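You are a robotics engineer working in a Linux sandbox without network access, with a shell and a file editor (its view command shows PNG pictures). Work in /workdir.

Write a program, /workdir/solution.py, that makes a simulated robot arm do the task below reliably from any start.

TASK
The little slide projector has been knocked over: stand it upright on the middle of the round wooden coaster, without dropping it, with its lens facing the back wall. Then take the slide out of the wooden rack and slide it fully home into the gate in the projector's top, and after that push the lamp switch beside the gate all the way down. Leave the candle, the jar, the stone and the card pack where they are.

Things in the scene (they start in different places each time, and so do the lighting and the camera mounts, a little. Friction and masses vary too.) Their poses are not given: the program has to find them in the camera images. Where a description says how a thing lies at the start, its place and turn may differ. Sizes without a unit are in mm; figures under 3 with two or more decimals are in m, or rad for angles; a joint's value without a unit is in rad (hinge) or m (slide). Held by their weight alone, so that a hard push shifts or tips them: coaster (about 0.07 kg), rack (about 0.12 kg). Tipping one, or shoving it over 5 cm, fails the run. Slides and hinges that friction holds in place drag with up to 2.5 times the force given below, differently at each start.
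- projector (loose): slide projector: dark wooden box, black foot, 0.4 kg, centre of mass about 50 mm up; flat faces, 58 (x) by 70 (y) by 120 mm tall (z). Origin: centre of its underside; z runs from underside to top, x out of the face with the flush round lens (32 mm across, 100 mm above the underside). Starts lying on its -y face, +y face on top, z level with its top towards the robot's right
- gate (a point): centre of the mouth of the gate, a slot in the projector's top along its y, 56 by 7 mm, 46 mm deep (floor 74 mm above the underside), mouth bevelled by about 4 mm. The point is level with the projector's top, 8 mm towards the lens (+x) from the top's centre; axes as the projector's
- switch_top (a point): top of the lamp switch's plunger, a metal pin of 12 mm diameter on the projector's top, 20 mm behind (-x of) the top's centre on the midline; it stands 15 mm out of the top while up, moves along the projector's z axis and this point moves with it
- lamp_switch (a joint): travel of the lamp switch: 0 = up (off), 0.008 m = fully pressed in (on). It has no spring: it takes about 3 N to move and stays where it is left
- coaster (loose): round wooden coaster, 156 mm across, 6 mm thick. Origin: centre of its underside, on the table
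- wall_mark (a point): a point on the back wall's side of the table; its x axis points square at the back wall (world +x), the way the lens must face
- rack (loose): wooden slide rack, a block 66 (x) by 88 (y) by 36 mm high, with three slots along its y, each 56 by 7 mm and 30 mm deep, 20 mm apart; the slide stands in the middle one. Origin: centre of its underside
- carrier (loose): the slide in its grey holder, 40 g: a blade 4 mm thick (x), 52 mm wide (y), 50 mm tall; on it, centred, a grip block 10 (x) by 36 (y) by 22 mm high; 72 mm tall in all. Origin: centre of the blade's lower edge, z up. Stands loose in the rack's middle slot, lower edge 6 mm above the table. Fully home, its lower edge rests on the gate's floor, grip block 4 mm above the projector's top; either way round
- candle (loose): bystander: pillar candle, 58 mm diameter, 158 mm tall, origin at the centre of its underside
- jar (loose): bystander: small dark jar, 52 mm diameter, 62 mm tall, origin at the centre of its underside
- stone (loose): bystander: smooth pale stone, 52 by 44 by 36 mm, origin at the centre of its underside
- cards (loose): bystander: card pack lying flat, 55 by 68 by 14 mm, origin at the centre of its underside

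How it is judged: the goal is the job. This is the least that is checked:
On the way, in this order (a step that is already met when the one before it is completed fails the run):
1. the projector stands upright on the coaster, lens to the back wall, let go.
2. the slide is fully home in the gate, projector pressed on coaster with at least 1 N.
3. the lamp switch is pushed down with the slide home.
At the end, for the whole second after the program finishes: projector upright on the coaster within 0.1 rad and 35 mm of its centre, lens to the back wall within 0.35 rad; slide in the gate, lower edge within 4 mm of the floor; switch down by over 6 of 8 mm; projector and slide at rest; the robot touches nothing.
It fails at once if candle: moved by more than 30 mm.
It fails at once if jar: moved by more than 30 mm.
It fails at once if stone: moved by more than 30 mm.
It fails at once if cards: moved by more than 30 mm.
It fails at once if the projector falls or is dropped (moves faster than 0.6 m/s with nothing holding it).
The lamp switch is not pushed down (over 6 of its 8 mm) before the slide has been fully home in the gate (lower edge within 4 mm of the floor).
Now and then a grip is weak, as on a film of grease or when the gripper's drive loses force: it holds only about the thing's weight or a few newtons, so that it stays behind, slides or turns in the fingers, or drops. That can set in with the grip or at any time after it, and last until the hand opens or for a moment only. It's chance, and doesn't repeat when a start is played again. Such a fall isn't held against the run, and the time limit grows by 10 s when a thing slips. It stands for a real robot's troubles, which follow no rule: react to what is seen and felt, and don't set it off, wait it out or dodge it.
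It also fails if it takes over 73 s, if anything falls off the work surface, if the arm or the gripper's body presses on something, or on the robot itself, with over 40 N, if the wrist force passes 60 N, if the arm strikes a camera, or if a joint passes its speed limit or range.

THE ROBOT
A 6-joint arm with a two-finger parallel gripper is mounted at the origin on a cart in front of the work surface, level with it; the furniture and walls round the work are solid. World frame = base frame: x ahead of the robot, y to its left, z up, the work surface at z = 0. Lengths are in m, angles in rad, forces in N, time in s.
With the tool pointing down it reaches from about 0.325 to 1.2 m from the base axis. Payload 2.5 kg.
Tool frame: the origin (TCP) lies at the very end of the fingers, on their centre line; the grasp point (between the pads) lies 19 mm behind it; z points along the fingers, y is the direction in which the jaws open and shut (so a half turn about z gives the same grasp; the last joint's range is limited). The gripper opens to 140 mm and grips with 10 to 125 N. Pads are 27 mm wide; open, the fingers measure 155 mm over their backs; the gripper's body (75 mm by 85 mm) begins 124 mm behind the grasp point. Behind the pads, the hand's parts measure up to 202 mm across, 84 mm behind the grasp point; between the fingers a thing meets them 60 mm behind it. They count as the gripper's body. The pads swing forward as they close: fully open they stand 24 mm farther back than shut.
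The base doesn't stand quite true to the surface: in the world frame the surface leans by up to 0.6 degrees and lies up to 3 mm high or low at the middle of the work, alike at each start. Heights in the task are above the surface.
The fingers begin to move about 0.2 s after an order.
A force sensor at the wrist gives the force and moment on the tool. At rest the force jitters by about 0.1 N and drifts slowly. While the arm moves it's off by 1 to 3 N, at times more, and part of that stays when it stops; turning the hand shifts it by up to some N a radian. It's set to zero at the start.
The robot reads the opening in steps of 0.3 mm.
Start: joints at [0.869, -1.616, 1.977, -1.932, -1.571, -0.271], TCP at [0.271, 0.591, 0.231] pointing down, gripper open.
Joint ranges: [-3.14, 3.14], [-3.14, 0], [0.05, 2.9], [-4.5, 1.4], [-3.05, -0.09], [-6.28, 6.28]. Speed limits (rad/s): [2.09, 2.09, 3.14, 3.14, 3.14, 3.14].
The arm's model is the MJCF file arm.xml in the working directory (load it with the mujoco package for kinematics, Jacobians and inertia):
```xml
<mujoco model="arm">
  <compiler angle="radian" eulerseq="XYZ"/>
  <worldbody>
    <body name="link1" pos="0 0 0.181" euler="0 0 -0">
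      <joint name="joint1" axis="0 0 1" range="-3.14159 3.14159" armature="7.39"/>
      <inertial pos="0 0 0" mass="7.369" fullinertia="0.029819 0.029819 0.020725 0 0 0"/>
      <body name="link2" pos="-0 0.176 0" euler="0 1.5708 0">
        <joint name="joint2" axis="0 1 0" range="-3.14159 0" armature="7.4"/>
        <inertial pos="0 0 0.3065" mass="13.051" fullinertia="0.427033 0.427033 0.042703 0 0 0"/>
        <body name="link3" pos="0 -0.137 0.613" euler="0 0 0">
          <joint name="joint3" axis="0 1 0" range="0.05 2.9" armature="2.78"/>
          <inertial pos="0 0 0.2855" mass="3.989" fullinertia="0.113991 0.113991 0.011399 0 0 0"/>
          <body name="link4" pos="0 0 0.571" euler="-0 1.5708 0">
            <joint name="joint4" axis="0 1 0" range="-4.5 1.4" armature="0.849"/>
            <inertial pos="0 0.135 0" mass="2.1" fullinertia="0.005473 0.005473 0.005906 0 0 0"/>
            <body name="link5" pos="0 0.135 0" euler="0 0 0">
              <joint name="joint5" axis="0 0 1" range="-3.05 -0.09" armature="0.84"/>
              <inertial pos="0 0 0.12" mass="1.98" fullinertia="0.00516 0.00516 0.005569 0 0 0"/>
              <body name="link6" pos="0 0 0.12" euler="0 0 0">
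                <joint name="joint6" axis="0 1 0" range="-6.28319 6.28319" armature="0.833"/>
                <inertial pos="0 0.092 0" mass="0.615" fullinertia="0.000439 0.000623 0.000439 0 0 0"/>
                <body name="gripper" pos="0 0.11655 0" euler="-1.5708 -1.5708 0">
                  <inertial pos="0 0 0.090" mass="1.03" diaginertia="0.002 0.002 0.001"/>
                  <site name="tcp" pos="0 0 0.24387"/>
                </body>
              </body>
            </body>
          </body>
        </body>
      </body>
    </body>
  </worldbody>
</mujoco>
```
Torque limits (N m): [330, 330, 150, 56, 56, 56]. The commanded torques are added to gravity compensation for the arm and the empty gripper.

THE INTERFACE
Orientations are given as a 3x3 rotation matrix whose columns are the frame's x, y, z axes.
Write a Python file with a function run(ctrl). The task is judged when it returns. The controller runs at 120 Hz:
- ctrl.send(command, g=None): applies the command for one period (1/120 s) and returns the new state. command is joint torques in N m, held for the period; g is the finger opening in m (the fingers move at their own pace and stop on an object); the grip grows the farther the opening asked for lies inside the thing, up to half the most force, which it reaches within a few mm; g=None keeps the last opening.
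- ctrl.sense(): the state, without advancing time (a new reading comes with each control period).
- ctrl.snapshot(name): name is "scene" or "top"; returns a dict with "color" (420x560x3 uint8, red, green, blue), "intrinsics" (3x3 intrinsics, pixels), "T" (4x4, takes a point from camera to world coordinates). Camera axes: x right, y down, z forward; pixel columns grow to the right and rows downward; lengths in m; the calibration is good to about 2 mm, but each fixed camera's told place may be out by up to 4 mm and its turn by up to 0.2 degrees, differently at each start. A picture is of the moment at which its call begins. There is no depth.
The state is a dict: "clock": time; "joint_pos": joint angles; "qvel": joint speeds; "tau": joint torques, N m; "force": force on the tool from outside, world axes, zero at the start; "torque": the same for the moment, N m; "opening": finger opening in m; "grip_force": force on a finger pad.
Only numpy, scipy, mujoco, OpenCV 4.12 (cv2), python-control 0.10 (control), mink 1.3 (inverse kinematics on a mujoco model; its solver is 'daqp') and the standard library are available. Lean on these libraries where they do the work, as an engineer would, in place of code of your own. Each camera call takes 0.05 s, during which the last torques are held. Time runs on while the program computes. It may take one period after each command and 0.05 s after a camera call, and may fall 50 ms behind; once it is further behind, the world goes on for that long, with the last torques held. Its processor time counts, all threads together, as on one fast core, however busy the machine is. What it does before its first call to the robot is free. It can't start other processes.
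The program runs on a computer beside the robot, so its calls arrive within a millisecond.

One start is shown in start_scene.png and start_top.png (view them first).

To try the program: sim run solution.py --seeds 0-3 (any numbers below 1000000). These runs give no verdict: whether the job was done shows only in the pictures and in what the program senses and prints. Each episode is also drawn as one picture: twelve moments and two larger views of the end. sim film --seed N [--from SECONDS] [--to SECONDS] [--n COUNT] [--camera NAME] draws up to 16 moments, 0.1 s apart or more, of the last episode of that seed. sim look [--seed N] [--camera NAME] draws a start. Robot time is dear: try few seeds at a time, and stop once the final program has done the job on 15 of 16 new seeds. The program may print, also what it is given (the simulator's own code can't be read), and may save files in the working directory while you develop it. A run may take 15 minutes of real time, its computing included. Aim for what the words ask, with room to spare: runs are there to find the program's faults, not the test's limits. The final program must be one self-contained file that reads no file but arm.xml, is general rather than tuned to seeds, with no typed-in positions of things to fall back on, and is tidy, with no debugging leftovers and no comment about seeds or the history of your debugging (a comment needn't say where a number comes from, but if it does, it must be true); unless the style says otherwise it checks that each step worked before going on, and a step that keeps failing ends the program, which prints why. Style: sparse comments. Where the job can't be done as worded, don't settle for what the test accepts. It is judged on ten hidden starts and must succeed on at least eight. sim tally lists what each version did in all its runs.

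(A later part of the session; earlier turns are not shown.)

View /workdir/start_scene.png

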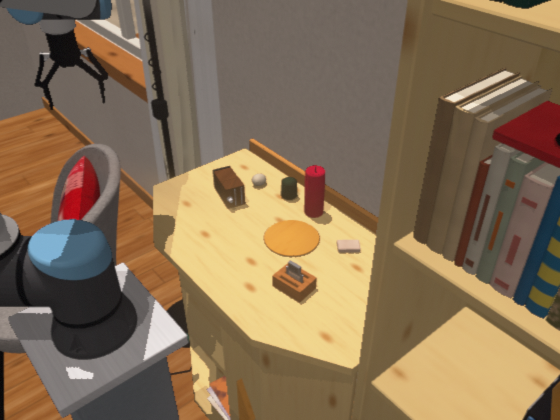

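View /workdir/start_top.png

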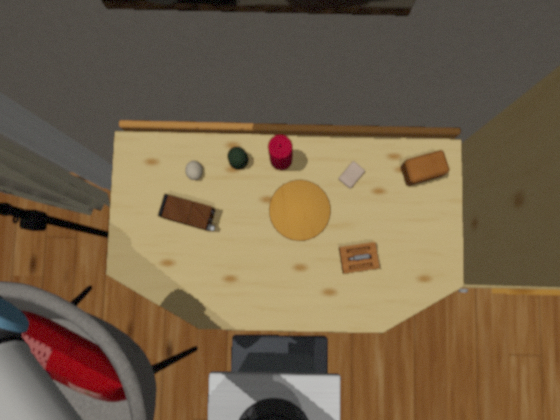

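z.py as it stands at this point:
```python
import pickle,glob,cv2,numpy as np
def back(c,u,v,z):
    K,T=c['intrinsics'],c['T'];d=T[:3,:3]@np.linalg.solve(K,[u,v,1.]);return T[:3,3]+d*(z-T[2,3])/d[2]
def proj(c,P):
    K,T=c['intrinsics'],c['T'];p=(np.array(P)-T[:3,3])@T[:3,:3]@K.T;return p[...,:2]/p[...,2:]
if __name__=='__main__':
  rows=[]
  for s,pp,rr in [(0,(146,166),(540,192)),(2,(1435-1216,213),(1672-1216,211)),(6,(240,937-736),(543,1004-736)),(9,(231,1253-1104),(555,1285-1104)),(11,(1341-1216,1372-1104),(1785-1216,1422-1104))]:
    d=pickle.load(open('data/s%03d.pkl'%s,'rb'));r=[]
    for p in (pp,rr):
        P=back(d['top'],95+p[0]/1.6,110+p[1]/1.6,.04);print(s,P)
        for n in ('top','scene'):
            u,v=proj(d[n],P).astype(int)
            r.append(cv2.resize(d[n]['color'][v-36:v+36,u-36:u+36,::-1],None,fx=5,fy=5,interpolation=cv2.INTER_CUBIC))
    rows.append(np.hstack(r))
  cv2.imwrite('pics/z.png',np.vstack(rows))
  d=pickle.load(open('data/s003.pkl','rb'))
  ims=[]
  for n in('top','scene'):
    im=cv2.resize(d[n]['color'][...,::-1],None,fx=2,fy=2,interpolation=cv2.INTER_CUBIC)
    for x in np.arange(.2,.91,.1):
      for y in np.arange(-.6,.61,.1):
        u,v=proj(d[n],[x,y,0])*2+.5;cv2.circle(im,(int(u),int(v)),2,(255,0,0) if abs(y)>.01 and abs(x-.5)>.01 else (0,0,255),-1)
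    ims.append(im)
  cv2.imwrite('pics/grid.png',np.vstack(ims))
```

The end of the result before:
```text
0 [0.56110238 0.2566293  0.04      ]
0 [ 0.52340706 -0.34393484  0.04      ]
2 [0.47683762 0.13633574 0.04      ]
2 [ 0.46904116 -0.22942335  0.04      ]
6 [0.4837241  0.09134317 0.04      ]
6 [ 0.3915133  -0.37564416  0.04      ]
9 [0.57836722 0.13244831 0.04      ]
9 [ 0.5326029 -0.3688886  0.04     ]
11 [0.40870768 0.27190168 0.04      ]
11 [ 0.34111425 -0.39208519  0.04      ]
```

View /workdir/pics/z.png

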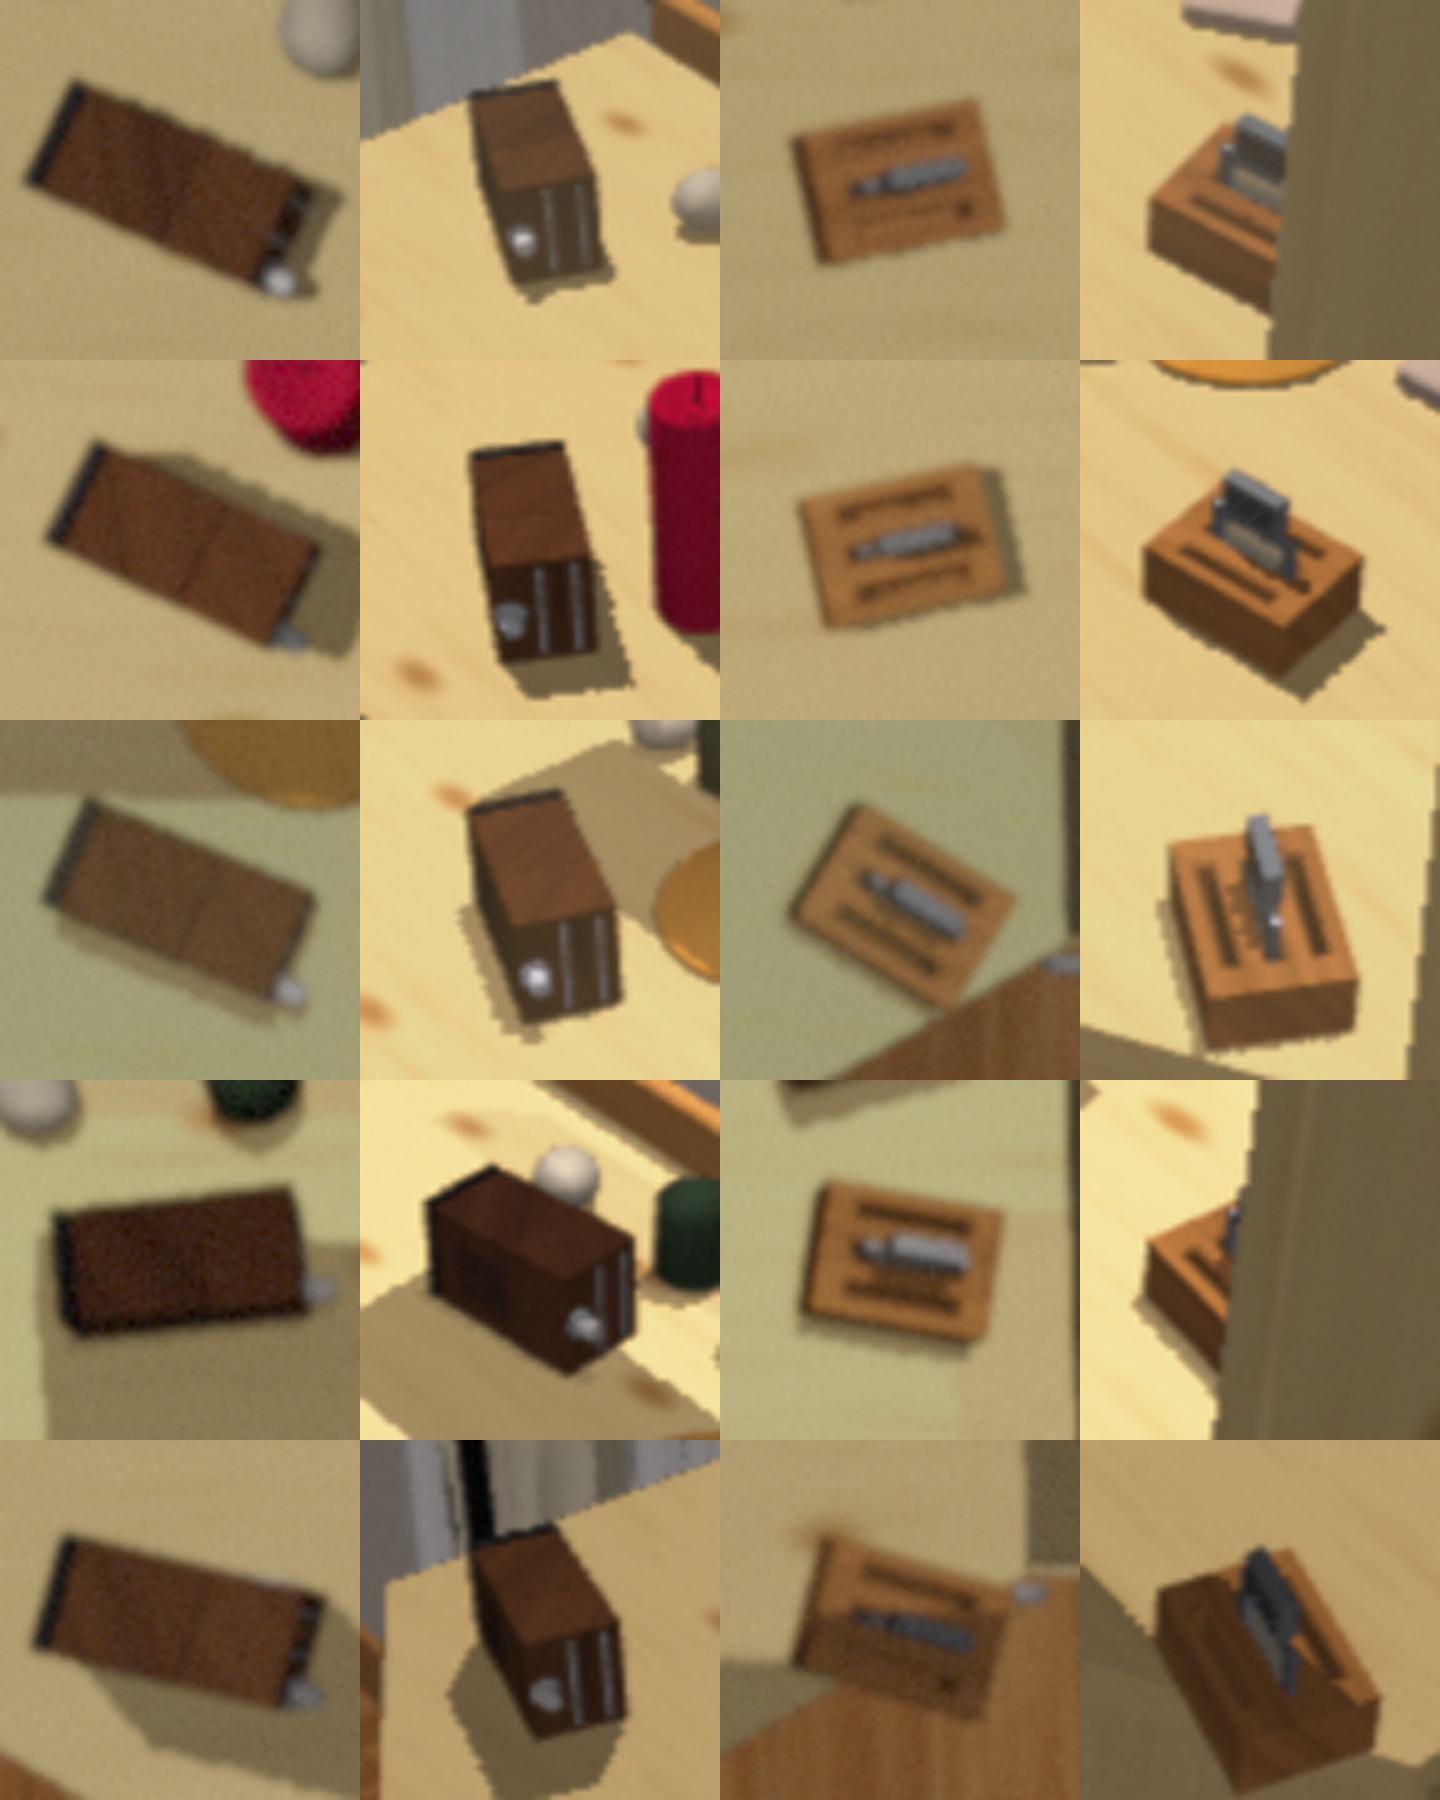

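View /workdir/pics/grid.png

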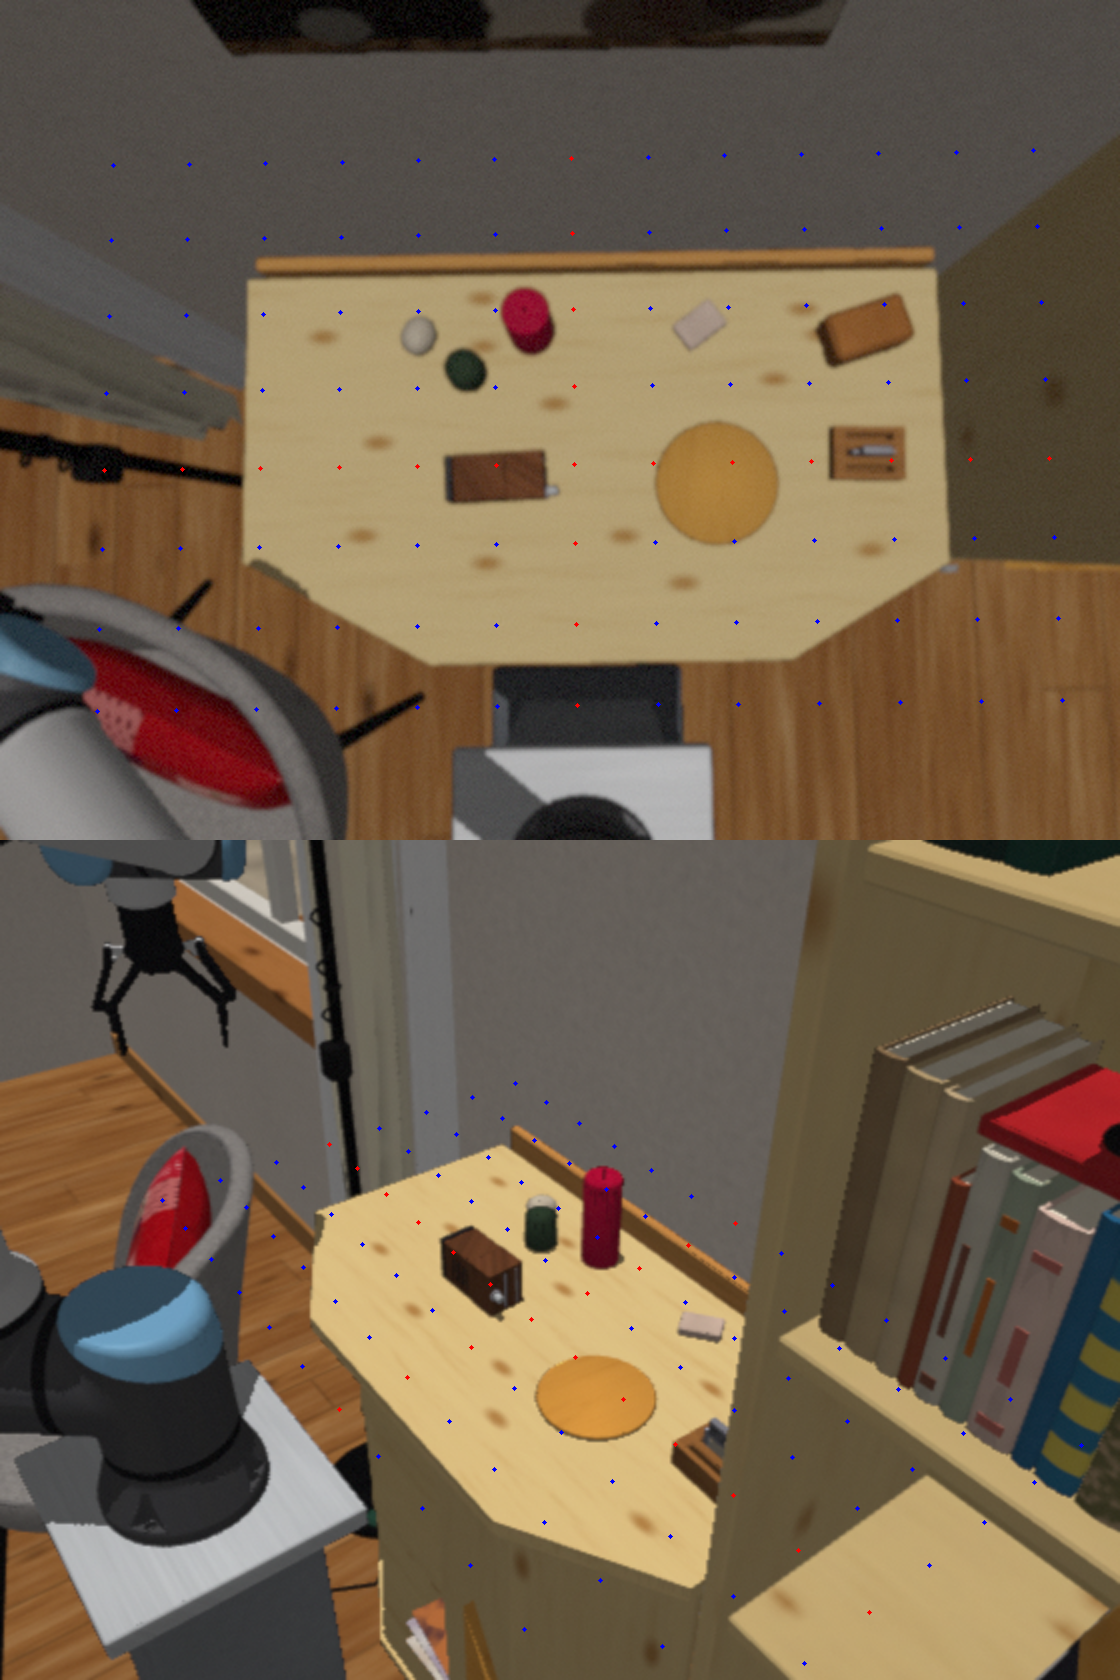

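```bash
cd /workdir; sim look --seed 0 --camera foo; ls pics; sim tally
```

```text
grid.png
look_1.png
look_2.png
look_3.png
look_4.png
look_5.png
look_6.png
m_scene.png
m_top.png
z.png
version 1, grab.py: 2 runs, on seeds 0-1; peak wrist force 0 N, highest fall 0 mm
version 2, grab.py: 12 runs, on seeds 2-13; peak wrist force 0 N, highest fall 0 mm
The program as it stands hasn't run.
refused: cameras: scene, top
```

```bash
cd /workdir; cat > t1.py <<'E'
import numpy as np, mujoco, pickle, time
from scipy.spatial.transform import Rotation as Rot
DT=1/120
m=mujoco.MjModel.from_xml_path('arm.xml'); m.opt.gravity[:]=0; d=mujoco.MjData(m)
def fk(q):
    d.qpos[:]=q; mujoco.mj_kinematics(m,d); mujoco.mj_comPos(m,d)
    J=np.zeros((6,6)); mujoco.mj_jacSite(m,d,J[:3],J[3:],0)
    return d.site_xpos[0].copy(), d.site_xmat[0].reshape(3,3).copy(), J
def ik(p,R,q):
    q=q.copy()
    for _ in range(20):
        a,B,J=fk(q); e=np.r_[p-a,Rot.from_matrix(R@B.T).as_rotvec()]
        q+=np.linalg.solve(J,e)
        if abs(e).max()<1e-5: break
    return q
def run(ctrl):
    s=ctrl.sense(); log=[]; pics=[]
    S=dict(s=s,q=s['joint_pos'].copy(),v=np.zeros(6),I=np.zeros(6))
    p0,R0,_=fk(S['q']); print(p0,R0)
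    def step(q,g=None):
        s=S['s']; v=(q-S['q'])/DT; a=(v-S['v'])/DT
        e=S['q']-s['joint_pos']; w=25
        S['I']+=e*DT
        d.qpos[:]=s['joint_pos']; d.qvel[:]=s['qvel']; mujoco.mj_forward(m,d)
        M=np.zeros((6,6)); mujoco.mj_fullM(m,d,M) if False else None
        acc=a+w*w*e+1.6*w*((v+S['v'])/2-s['qvel'])+w*w*4*S['I']
        t=np.zeros(6); mujoco.mj_mulM(m,d,t,acc); t+=d.qfrc_bias
        S['s']=s2=ctrl.send(t,g); S['q']=q; S['v']=v
        log.append(np.r_[s2['clock'],q,s2['joint_pos'],s2['qvel'],t,s2['force'],s2['torque'],s2['opening'],s2['grip_force'],s2['tau']])
    def move(p,R,T,g=None):
        a,A,_=fk(S['q']); rv=Rot.from_matrix(R@A.T).as_rotvec(); n=int(T/DT)
        for i in range(1,n+1):
            u=i/n; u=u**3*(10-15*u+6*u*u)
            step(ik(a+(np.array(p)-a)*u,Rot.from_rotvec(rv*u).as_matrix()@A,S['q']),g)
    def wait(T,g=None):
        for _ in range(int(T/DT)): step(S['q'],g)
    D=np.array([[0,1,0],[1,0,0],[0,0,-1.]]); 
    if R0[:,1]@D[:,1]<0: D=D@np.diag([-1,-1,1])
    print(D)
    move([.36,.25,.23],D,1.5); move([.42,-.05,.15],D,1.5)
    H=Rot.from_rotvec([-1.2,0,0]).as_matrix()@D
    move([.42,-.15,.15],H,2)
    for g in (.14,.09,.058,.024,0):
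        wait(1,g); pics.append((S['s'],ctrl.snapshot('top'),ctrl.snapshot('scene')))
    move([.42,-.05,.15],D,2)
    for xy in [(.36,-.3),(.36,0),(.40,.25),(.55,.3),(.6,0),(.68,-.06),(.62,-.28)]:
        move([*xy,.2],D,1.2); move([*xy,.012],D,1.2); wait(.3)
        f0=S['s']['force'].copy(); z=.012
        while z>-.012:
            z-=.008*DT; step(ik(np.r_[xy,z],D,S['q']))
            if S['s']['force'][2]-f0[2]>4: break
        print(xy,z,fk(S['s']['joint_pos'])[0],S['s']['force']-f0)
        pics.append((S['s'],None,None))
        move([*xy,.2],D,1.)
    pickle.dump((np.array(log),pics),open('t1.pkl','wb'))
E
sim run t1.py --seeds 3
```

```text
seed 3: ran (49.36 s)
  peaks (forces smoothed over 0.04 s; joint_speed as a share of its limit): {'wrist_N': 3.69, 'joint_speed': 0.53}
  printed:
    [0.27103626 0.59018838 0.23034792] [[ 4.17568638e-01  9.08644769e-01 -1.05641923e-03]
     [ 9.08644143e-01 -4.17569707e-01 -1.16679974e-03]
     [-1.50133515e-03 -4.72690174e-04 -9.99998761e-01]]
    [[ 0.  1.  0.]
     [ 1.  0.  0.]
     [ 0.  0. -1.]]
    (0.36, -0.3) -0.0002666666666666193 [ 3.60011007e-01 -2.99949917e-01 -2.88503540e-04] [-1.00578824  1.31438106  6.42713676]
    (0.36, 0) 0.0019333333333333815 [ 3.60049265e-01 -1.78972272e-05  1.95993654e-03] [-1.37862575  0.87291463  6.74162286]
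    (0.4, 0.25) 0.003533333333333382 [0.3999947  0.25002714 0.00354101] [-1.83286437 -0.42993351  7.15527995]
    (0.55, 0.3) 0.0030000000000000486 [0.55002289 0.30007133 0.00305523] [-1.8730457  -0.81711891  8.00509646]
    (0.6, 0) 0.0005333333333333808 [5.99985057e-01 3.86612393e-05 5.36264919e-04] [-1.79980411 -0.10247212  7.50663691]
    (0.68, -0.06) -0.0003999999999999527 [ 6.80061859e-01 -6.00050439e-02 -3.43527105e-04] [-2.16791828  0.99347767  7.26474889]
    (0.62, -0.28) -0.0015999999999999532 [ 0.62001811 -0.27994817 -0.00158455] [-1.0901481   0.65456748  4.99170916]
seed 3 drawn, picture: /workdir/pics/film_15_3.png
1 run
```

View /workdir/pics/film_15_3.png

```bash
cd /workdir; python -c "import matplotlib" ; cat > a1.py <<'E'
import pickle,numpy as np,cv2
from t1 import fk
from z import proj
L,P=pickle.load(open('t1.pkl','rb'))
t=L[:,0];qd=L[:,1:7];q=L[:,7:13];v=L[:,13:19];tau=L[:,19:25];F=L[:,25:28]
np.set_printoptions(precision=3,suppress=True,linewidth=200)
print('dt max',np.diff(t).max())
err=np.array([fk(a)[0]-fk(b)[0] for a,b in zip(qd,q)])*1e3
for i in range(0,2200,24): print('%.2f'%t[i],err[i],tau[i].round(1),v[i].round(2),F[i].round(1),L[i,31:33])
print(np.abs(err).max(0))
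A=np.array([[.36,-.3,-.29],[.36,0,1.96],[.4,.25,3.54],[.55,.3,3.05],[.6,0,.54],[.68,-.06,-.34],[.62,-.28,-1.58]])
X=np.c_[np.ones(7),A[:,0]-.5,A[:,1]];c=np.linalg.lstsq(X,A[:,2],rcond=None)[0];print(c,X@c-A[:,2])
rows=[]
for s,a,b in P[:5]:
    p,R,_=fk(s['joint_pos']);r=[];print(s['opening'])
    for cam in(a,b):
        u,w=proj(cam,p-R[:,2]*.13).astype(int)
        im=cv2.resize(cam['color'][w-80:w+80,u-80:u+80,::-1],None,fx=4,fy=4,interpolation=cv2.INTER_CUBIC)
        for zz in np.arange(0,.26,.02):
          for yy in np.arange(-.1,.101,.02):
            x=(proj(cam,p-R[:,2]*zz+R[:,1]*yy)-[u-80,w-80])*4+1.5
            if cam is a: cv2.circle(im,(int(x[0]),int(x[1])),1,(0,0,255),-1)
        r.append(im)
    rows.append(np.vstack(r))
cv2.imwrite('pics/h.png',np.hstack([rows[0],rows[2],rows[4]]))
E
python a1.py
```

View /workdir/pics/h.png

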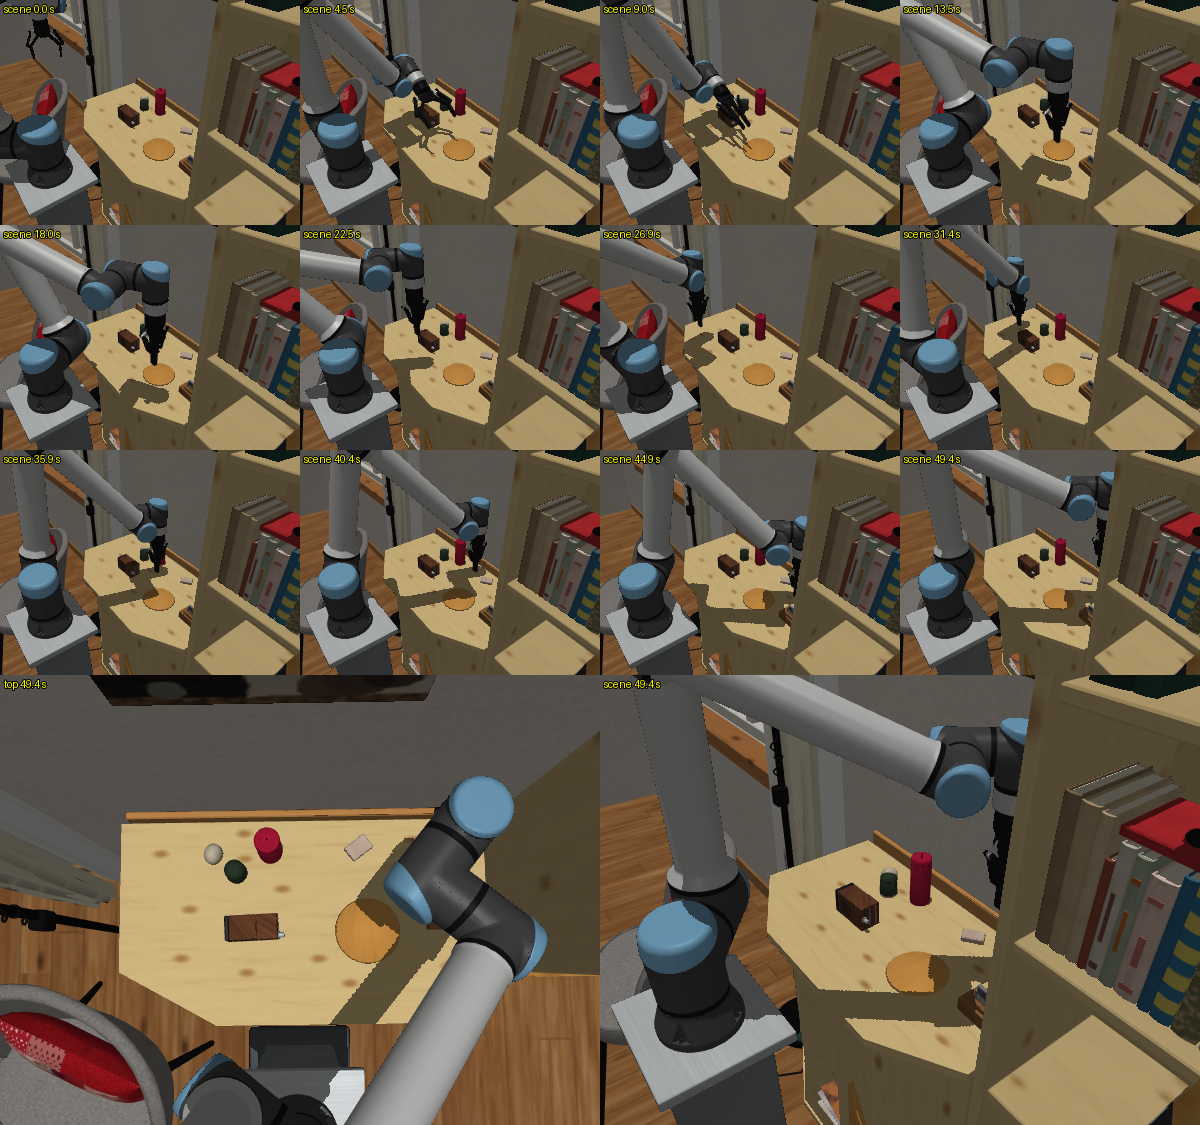

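```text
dt max 0.10830000000000073
0.01 [-0.051  0.021 -0.032] [ 0.2 -0.6 -0.1 -0.   0.   0. ] [ 0. -0. -0. -0. -0.  0.] [ 0.   0.3 -0.3] [0.14 0.  ]
0.21 [0.028 0.003 0.047] [-10.2 -12.2   3.    0.1  -0.2  -1.9] [-0.13 -0.13  0.12  0.01 -0.   -0.25] [-0.6  1.9  0.7] [0.14 0.  ]
0.41 [ 0.024 -0.033 -0.039] [-15.1 -11.3   4.2   0.4  -0.2  -2.5] [-0.4  -0.36  0.32  0.04  0.   -0.73] [-0.1  2.3 -0.9] [0.14 0.  ]
0.61 [ 0.029 -0.086 -0.007] [-14.2  -6.    1.    0.4  -0.1  -2.2] [-0.68 -0.53  0.41  0.11 -0.   -1.18] [-0.9  2.3  1.9] [0.14 0.  ]
0.81 [ 0.024 -0.079  0.023] [-7.3  2.9 -1.1  0.2  0.1 -1. ] [-0.87 -0.52  0.34  0.17  0.   -1.39] [ 0.2  0.8 -2.7] [0.14 0.  ]
1.01 [ 0.018 -0.018  0.023] [ 6.5  9.2 -1.8 -0.2  0.2  1.1] [-0.78 -0.35  0.2   0.15  0.   -1.2 ] [ 0.  -0.1 -0.7] [0.14 0.  ]
1.21 [0.031 0.03  0.063] [16.6  5.7 -2.  -0.3  0.2  2.3] [-0.42 -0.15  0.08  0.07 -0.   -0.63] [ 0.3 -1.4 -0.7] [0.14 0.  ]
1.41 [-0.014  0.089 -0.009] [ 9.8  3.1 -1.  -0.1  0.2  1.5] [-0.06 -0.02  0.01  0.01  0.   -0.09] [ 0.5 -0.8 -0.3] [0.14 0.  ]
1.61 [0.014 0.059 0.017] [-10.3  -2.4   2.    0.   -0.1  -1.1] [-0.07 -0.02  0.02 -0.   -0.   -0.07] [-0.5  0.6  1. ] [0.14 0.  ]
1.81 [ 0.028  0.001 -0.024] [-20.2  -3.8   3.   -0.   -0.1  -1.9] [-0.41 -0.11  0.13 -0.02  0.   -0.41] [ 0.2  1.  -0.1] [0.14 0.  ]
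2.01 [-0.003 -0.024 -0.002] [-19.5   3.8   1.9  -0.2  -0.1  -1.8] [-0.8  -0.15  0.21 -0.07  0.   -0.8 ] [-0.7  2.2  0.3] [0.14 0.  ]
2.21 [-0.031 -0.06  -0.051] [-6.5 10.8 -1.1 -0.6 -0.  -0.6] [-0.97 -0.03  0.19 -0.17  0.   -0.97] [-0.1  0.2  0.1] [0.14 0.  ]
2.41 [ 0.008 -0.014 -0.019] [ 8.1  7.  -1.3 -0.3  0.1  0.7] [-0.82  0.15  0.1  -0.25 -0.   -0.82] [-0.6 -1.5  2.4] [0.14 0.  ]
2.61 [-0.003  0.038 -0.025] [14.9 -4.9 -0.7  0.3  0.1  1.2] [-0.48  0.19  0.02 -0.21 -0.   -0.48] [ 0.3 -0.9 -1.8] [0.14 0.  ]
2.81 [ 0.007  0.091 -0.003] [12.5 -8.3 -0.1  0.5  0.2  1.1] [-0.15  0.08  0.   -0.07  0.   -0.15] [ 0.2 -0.9 -0.5] [0.14 0.  ]
3.01 [-0.005  0.096  0.024] [-0.6  0.1 -0.3 -0.1  0.  -0. ] [-0.  0. -0. -0. -0.  0.] [-0.1 -0.  -0.2] [0.14 0.  ]
3.21 [-0.02   0.06  -0.001] [ 8.3 -0.3  1.2 -0.7 -1.   0.7] [ 0.1  -0.    0.02 -0.1  -0.13  0.1 ] [-0.3 -0.5 -0.3] [0.14 0.  ]
3.41 [-0.028 -0.007 -0.024] [10.5  1.8  1.7 -1.  -1.6  1. ] [ 0.3   0.02  0.06 -0.29 -0.43  0.28] [-0.3 -0.2 -0.1] [0.14 0.  ]
3.61 [ 0.043 -0.055  0.069] [10.3  6.8  2.  -0.7 -1.8  0.9] [ 0.52  0.11  0.11 -0.46 -0.77  0.46] [-0.6  0.   0.2] [0.14 0.  ]
3.81 [-0.036 -0.047 -0.015] [ 4.1 11.7  2.5 -0.3 -1.5  0.5] [ 0.64  0.28  0.16 -0.54 -1.06  0.56] [1.1 1.  0.3] [0.14 0.  ]
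4.01 [-0.029 -0.041 -0.035] [-4.7 13.1  1.4  0.1 -0.6  0.1] [ 0.59  0.48  0.18 -0.53 -1.16  0.56] [ 0.3 -0.4  0.9] [0.14 0.  ]
4.21 [-0.008  0.002 -0.074] [-7.3  5.7 -0.3  0.1  0.3 -0.1] [ 0.4   0.59  0.16 -0.47 -1.05  0.48] [ 1.7  0.7 -0.4] [0.14 0.  ]
4.41 [-0.012 -0.025 -0.031] [-6.  -3.7 -1.4  0.2  0.8 -0.3] [ 0.2   0.54  0.12 -0.35 -0.78  0.36] [ 0.4  0.6 -0.8] [0.14 0.  ]
4.61 [ 0.021 -0.011 -0.007] [ -2.1 -11.7  -1.7   0.3   1.1  -0.5] [ 0.07  0.34  0.06 -0.2  -0.44  0.21] [ 0.1  0.2 -1. ] [0.14 0.  ]
4.81 [-0.004 -0.055 -0.022] [ -0.2 -10.5  -1.1   0.2   0.9  -0.5] [ 0.02  0.11  0.02 -0.06 -0.13  0.07] [-0.2  0.2 -1.2] [0.14 0.  ]
5.01 [-0.046 -0.015 -0.081] [-0.   0.1  0.2  0.   0.  -0.1] [-0.  0. -0.  0.  0.  0.] [-0.2 -0.1 -0.4] [0.14 0.  ]
5.21 [-0.017 -0.005  0.009] [-0.3  0.6  0.2  0.1  0.   0. ] [ 0. -0.  0.  0.  0.  0.] [-0.3 -0.2 -0.6] [0.14 0.  ]
5.41 [-0.008 -0.003 -0.018] [-0.5 -0.3  0.2 -0.  -0.  -0. ] [ 0. -0.  0. -0. -0.  0.] [-0.1  0.2 -0.7] [0.14 0.  ]
5.61 [-0.036 -0.006 -0.007] [ 0.8 -0.2  0.   0.  -0.  -0. ] [ 0.  0.  0.  0. -0. -0.] [-0.2  0.  -0.4] [0.14 0.  ]
5.81 [ 0.    -0.006  0.035] [-0.5 -0.4 -0.1 -0.   0.  -0. ] [-0. -0.  0.  0. -0.  0.] [-0.2 -0.  -0.5] [0.14 0.  ]
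6.11 [-0.183 -0.003 -0.001] [-0.  -0.5  0.3  0.   0.   0. ] [-0.    0.   -0.   -0.    0.01  0.  ] [-0.1 -0.  -0.1] [0.14 0.  ]
6.31 [ 0.076  0.003 -0.021] [ 0.  -0.1 -0.1 -0.  -0.   0. ] [ 0. -0.  0.  0.  0. -0.] [-0.1 -0.  -0.4] [0.139 0.   ]
6.51 [0.05  0.006 0.002] [ 0.3  1.  -0.1 -0.  -0.  -0. ] [ 0.  0. -0. -0. -0.  0.] [-0.1 -0.3 -0.2] [0.091 0.   ]
6.71 [0.033 0.    0.   ] [ 0.2 -0.4 -0.9 -0.1 -0.  -0.1] [ 0. -0. -0. -0.  0. -0.] [-0.1 -0.  -0.5] [0.09 0.  ]
6.91 [ 0.006 -0.007  0.015] [-0.2  0.6  0.2  0.   0.   0. ] [-0.  0. -0. -0.  0. -0.] [-0.2 -0.  -0.2] [0.09 0.  ]
7.21 [0.102 0.026 0.04 ] [ 0.1 -0.2  0.4  0.1  0.  -0. ] [ 0.    0.    0.    0.   -0.   -0.01] [-0.1  0.1 -0.3] [0.09 0.  ]
7.41 [-0.03  -0.009 -0.001] [-0.  -0.  -0.2  0.  -0.1  0. ] [ 0.  0. -0.  0.  0.  0.] [-0.1  0.1 -0.6] [0.089 0.   ]
7.61 [0.004 0.    0.002] [ 0.4  0.2 -0.1  0.  -0.   0. ] [-0. -0.  0.  0.  0.  0.] [-0.2 -0.1 -0.6] [0.058 0.   ]
7.81 [-0.038  0.016 -0.055] [ 0.   0.3  0.1 -0.1 -0.   0. ] [ 0. -0.  0.  0. -0.  0.] [-0.5 -0.2 -0.3] [0.058 0.   ]
8.01 [0.057 0.011 0.05 ] [ 0.6 -0.5 -0.2  0.  -0.1  0. ] [ 0. -0. -0. -0. -0. -0.] [-0.3 -0.3 -0.6] [0.058 0.   ]
8.31 [ 0.239  0.124 -0.023] [ 0.2  0.1 -0.6 -0.   0.   0. ] [-0.   -0.    0.    0.   -0.    0.01] [-0.4 -0.1 -0.3] [0.058 0.   ]
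8.51 [-0.064 -0.045  0.035] [ 0.3  0.2  0.2 -0.  -0.1 -0. ] [-0.  0.  0.  0. -0. -0.] [-0.1 -0.5 -0.5] [0.057 0.   ]
8.71 [ 0.012 -0.004  0.007] [ 0.6  0.3  0.1  0.   0.  -0. ] [-0. -0. -0.  0.  0. -0.] [-0.  -0.2 -0.6] [0.024 0.   ]
8.91 [-0.013 -0.024  0.002] [-0.1  0.7  0.1 -0.   0.1 -0. ] [-0.  0. -0. -0.  0.  0.] [-0.3 -0.2 -0.5] [0.024 0.   ]
9.11 [-0.024  0.004 -0.036] [ 0.1 -0.  -0.1  0.  -0.   0. ] [ 0. -0. -0. -0.  0. -0.] [-0.2  0.2 -0.4] [0.024 0.   ]
9.41 [ 0.509 -0.024  0.4  ] [-0.1 -0.9 -0.1 -0.  -0.   0. ] [ 0.    0.    0.01 -0.    0.   -0.  ] [-0.3  0.  -0.5] [0.024 0.   ]
9.61 [-0.113 -0.004 -0.124] [-0.1  0.2 -0.   0.   0.   0.1] [-0.  0.  0. -0.  0. -0.] [-0.3 -0.2 -0.3] [0.023 0.   ]
9.81 [-0.046 -0.002 -0.036] [ 0.   0.7 -0.2 -0.  -0.  -0. ] [ 0.  0.  0. -0.  0.  0.] [-0.1 -0.4 -0.4] [0. 0.]
10.01 [-0.003  0.018 -0.01 ] [-0.3 -0.4 -0.2  0.  -0.  -0. ] [ 0.  0.  0.  0. -0.  0.] [-0.2 -0.3 -0.6] [0. 0.]
10.21 [-0.011 -0.008  0.028] [ 0.2 -0.8 -0.3 -0.  -0.  -0. ] [ 0. -0.  0. -0. -0.  0.] [-0.2 -0.1 -0.3] [0. 0.]
10.51 [ 0.094 -0.09   0.143] [-0.5  0.4 -0.3 -0.   0.  -0.1] [0.   0.   0.   0.01 0.   0.  ] [-0.3 -0.1 -0.3] [0. 0.]
10.71 [-0.025  0.047 -0.046] [ -1.6 -10.8  -1.1   0.4   1.2  -0.6] [-0.02 -0.12 -0.02  0.07  0.15 -0.08] [ 0.2 -0.  -1. ] [0. 0.]
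10.91 [ 0.011  0.005 -0.005] [ -3.3 -13.6  -1.6   0.7   1.7  -0.8] [-0.08 -0.36 -0.06  0.21  0.47 -0.22] [-0.2 -0.5 -0.8] [0. 0.]
11.11 [-0.07  -0.023 -0.054] [-9.1 -9.4 -2.   0.7  1.8 -0.8] [-0.21 -0.55 -0.12  0.36  0.81 -0.37] [-0.5  0.2 -0.9] [0. 0.]
11.31 [-0.026 -0.012 -0.028] [-12.1  -0.1  -1.4   0.6   1.4  -0.7] [-0.42 -0.59 -0.17  0.47  1.07 -0.49] [-0.1  0.9 -1.4] [0. 0.]
11.51 [-0.013  0.008  0.004] [-10.5   7.2   0.7   0.6   0.7  -0.5] [-0.6  -0.47 -0.18  0.53  1.16 -0.56] [-0.1  0.9 -0.3] [0. 0.]
11.71 [-0.011 -0.014 -0.043] [-1.7  9.8  1.8  0.4 -0.3 -0.1] [-0.64 -0.27 -0.15  0.54  1.05 -0.56] [-0.2  0.7  0.7] [0. 0.]
11.91 [ 0.012 -0.004 -0.011] [ 5.8  5.8  1.5 -0.2 -0.9  0.4] [-0.5  -0.09 -0.11  0.45  0.75 -0.45] [ 0.8 -0.9  0.4] [0. 0.]
12.11 [ 0.002 -0.063 -0.008] [ 9.4  0.5  1.5 -0.6 -1.1  0.6] [-0.28 -0.01 -0.06  0.27  0.4  -0.27] [-0.1 -0.6  0.3] [0. 0.]
12.31 [-0.03  -0.039 -0.055] [ 6.3 -0.6  0.9 -0.6 -0.8  0.6] [-0.08  0.   -0.02  0.08  0.12 -0.08] [-0.3 -0.2  0.1] [0. 0.]
12.51 [ 0.005 -0.035 -0.005] [-0.2 -0.4 -0.5  0.   0.1 -0.1] [-0.  0. -0. -0. -0. -0.] [-0.4 -0.  -0.2] [0. 0.]
12.71 [-0.006 -0.012  0.003] [-23.1  -2.   -1.8   0.4  -0.3  -2.2] [-0.32 -0.05 -0.02  0.08 -0.   -0.32] [ 0.9  3.2 -0.4] [0. 0.]
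12.91 [ 0.001 -0.024  0.015] [-19.5   6.7  -3.6  -0.1  -0.2  -1.7] [-0.76 -0.04 -0.1   0.14  0.   -0.76] [ 1.9  2.5 -0.8] [0. 0.]
13.11 [-0.046 -0.066  0.009] [ 1.3  9.4 -1.7 -0.3  0.   0.1] [-0.84  0.12 -0.21  0.09 -0.   -0.83] [-0.8 -0.  -0.6] [0. 0.]
13.31 [ 0.002 -0.022  0.032] [14.6 -2.6  1.5  0.   0.1  1.2] [-0.55  0.2  -0.22  0.02 -0.   -0.54] [-1.8 -2.5  0.4] [0. 0.]
13.51 [ 0.02   0.044 -0.048] [15.1 -9.2  3.9  0.3  0.2  1.3] [-0.18  0.09 -0.09  0.   -0.   -0.18] [ 0.1 -0.9 -0.6] [0. 0.]
13.71 [ 0.064  0.022 -0.004] [ 0.6 -0.4 -0.  -0.  -0.   0. ] [ 0. -0. -0. -0. -0. -0.] [-0.   0.1 -0.3] [0. 0.]
13.91 [ 0.023  0.052 -0.023] [-0.6  7.4  5.9 -1.1  0.  -0. ] [-0.    0.07  0.14 -0.21 -0.    0.  ] [ 0.4 -0.1  0.8] [0. 0.]
14.11 [ 0.06  -0.006  0.003] [-1.1 10.9  4.4 -1.4  0.  -0. ] [-0.    0.23  0.32 -0.54 -0.    0.  ] [-1.9  0.9  0.8] [0. 0.]
14.31 [ 0.001 -0.012 -0.039] [-0.4  7.  -0.  -0.7 -0.   0. ] [ 0.    0.38  0.35 -0.74  0.    0.  ] [ 0.9  0.9 -0.3] [0. 0.]
14.51 [ 0.023 -0.002  0.009] [ 0.5 -5.9 -3.7  0.5  0.   0. ] [-0.    0.39  0.24 -0.63  0.   -0.  ] [-0.6  0.9 -1.2] [0. 0.]
14.71 [-0.029 -0.043  0.022] [  0.8 -13.7  -4.4   1.2  -0.1   0. ] [-0.    0.17  0.08 -0.25 -0.   -0.  ] [-0.5  0.2 -1.1] [0. 0.]
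14.91 [-0.011  0.008  0.042] [ 1.2  0.3 -0.3 -0.   0.   0. ] [ 0.  0. -0. -0.  0.  0.] [-0.2  0.   0.1] [0. 0.]
15.11 [-0.004  0.037  0.037] [-0.2  0.1  0.4  0.  -0.   0. ] [-0.  0.  0.  0. -0. -0.] [-0.   0.   0.1] [0. 0.]
15.31 [-0.01  -0.046  0.061] [-0.4 -0.3  0.  -0.1  0.  -0. ] [-0.    0.02  0.01 -0.02  0.   -0.  ] [-0.3  0.  -0.2] [0. 0.]
15.51 [ 0.01  -0.03   0.002] [-0.3 -0.3 -0.6 -0.1 -0.   0. ] [ 0.    0.02  0.01 -0.03 -0.    0.  ] [ 0.2 -0.  -0.2] [0. 0.]
15.71 [-0.012  0.015 -0.033] [ 0.3  0.8 -0.1  0.  -0.1 -0.1] [-0.    0.02  0.01 -0.02 -0.   -0.  ] [ 0.2 -0.2 -0.1] [0. 0.]
15.91 [-0.001 -0.02   0.011] [ 0.3 -0.4 -0.2  0.  -0.   0. ] [-0.    0.02  0.01 -0.03  0.    0.  ] [ 0.1  0.  -0.2] [0. 0.]
16.11 [-0.001 -0.033  0.009] [-0.1  0.5  0.1  0.  -0.   0. ] [-0.    0.02  0.01 -0.02  0.   -0.  ] [-0.3 -0.  -0.5] [0. 0.]
16.31 [ 0.006 -0.035  0.028] [-0.5  0.3 -0.3 -0.1  0.   0. ] [-0.    0.02  0.01 -0.02 -0.   -0.  ] [-0.   0.2  0.1] [0. 0.]
16.51 [ 0.002  0.031 -0.025] [ 0.4 -0.4  0.1 -0.   0.   0. ] [-0.    0.02  0.01 -0.02 -0.   -0.  ] [-0.3 -0.2 -0.3] [0. 0.]
16.71 [-0.006  0.002 -0.005] [ 0.  -0.3 -0.   0.  -0.  -0. ] [-0.    0.02  0.01 -0.02  0.   -0.  ] [-0.3 -0.4  0.1] [0. 0.]
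16.91 [0.016 0.023 0.051] [  1.8 -26.1  -6.4   2.6   0.   -0. ] [-0.   -0.26 -0.11  0.37 -0.    0.  ] [-0.5  1.2 -2.4] [0. 0.]
17.11 [-0.047  0.081  0.028] [ 1.4 -8.2 -5.5  1.5 -0.1 -0. ] [ 0.   -0.55 -0.35  0.9  -0.    0.  ] [ 0.9  0.4 -0.2] [0. 0.]
17.31 [-0.025  0.074  0.03 ] [-0.7 12.1  1.1 -0.6  0.  -0. ] [ 0.   -0.41 -0.46  0.87  0.   -0.  ] [ 0.5 -0.9 -1.4] [0. 0.]
17.51 [0.042 0.001 0.013] [-0.1 12.6  8.6 -1.5  0.   0.1] [-0.   -0.15 -0.26  0.4   0.    0.  ] [-0.2 -0.   0.3] [0. 0.]
17.71 [ 0.087 -0.107  0.046] [ 0.3  3.4  2.8 -0.5  0.   0. ] [ 0.   -0.   -0.01  0.01 -0.   -0.  ] [0.1 0.1 0.3] [0. 0.]
17.91 [ 0.032  0.021 -0.058] [ 14.3 -19.1   4.4   0.9   0.1   1.1] [ 0.13 -0.16  0.09  0.07  0.    0.13] [-1.2 -1.6 -1. ] [0. 0.]
18.11 [ 0.018  0.01  -0.026] [ 20.5 -15.8   3.    1.    0.2   1.8] [ 0.46 -0.45  0.23  0.22  0.    0.46] [-1.2 -2.5 -1.5] [0. 0.]
18.31 [ 0.006  0.08  -0.022] [18.1  4.5 -1.3 -0.1  0.1  1.8] [ 0.84 -0.48  0.2   0.28  0.    0.84] [0.4 1.8 2. ] [0. 0.]
18.51 [ 0.001  0.05  -0.018] [-5.3 16.9 -2.6 -0.9 -0.2 -0.3] [ 0.93 -0.21  0.08  0.13  0.    0.93] [2.  1.6 1.6] [0. 0.]
18.71 [ 0.009 -0.012 -0.024] [-26.5   7.6  -1.1  -0.3  -0.3  -2.3] [ 0.47 -0.02  0.01  0.01  0.    0.47] [-0.4  2.5 -1.6] [0. 0.]
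[0.523 0.159 0.4  ]
[ 1.134 -5.719  7.337] [ 0.024 -0.025  0.001 -0.     0.022  0.005 -0.026]
0.14013
0.08996
0.058128
0.023874
0.0
```

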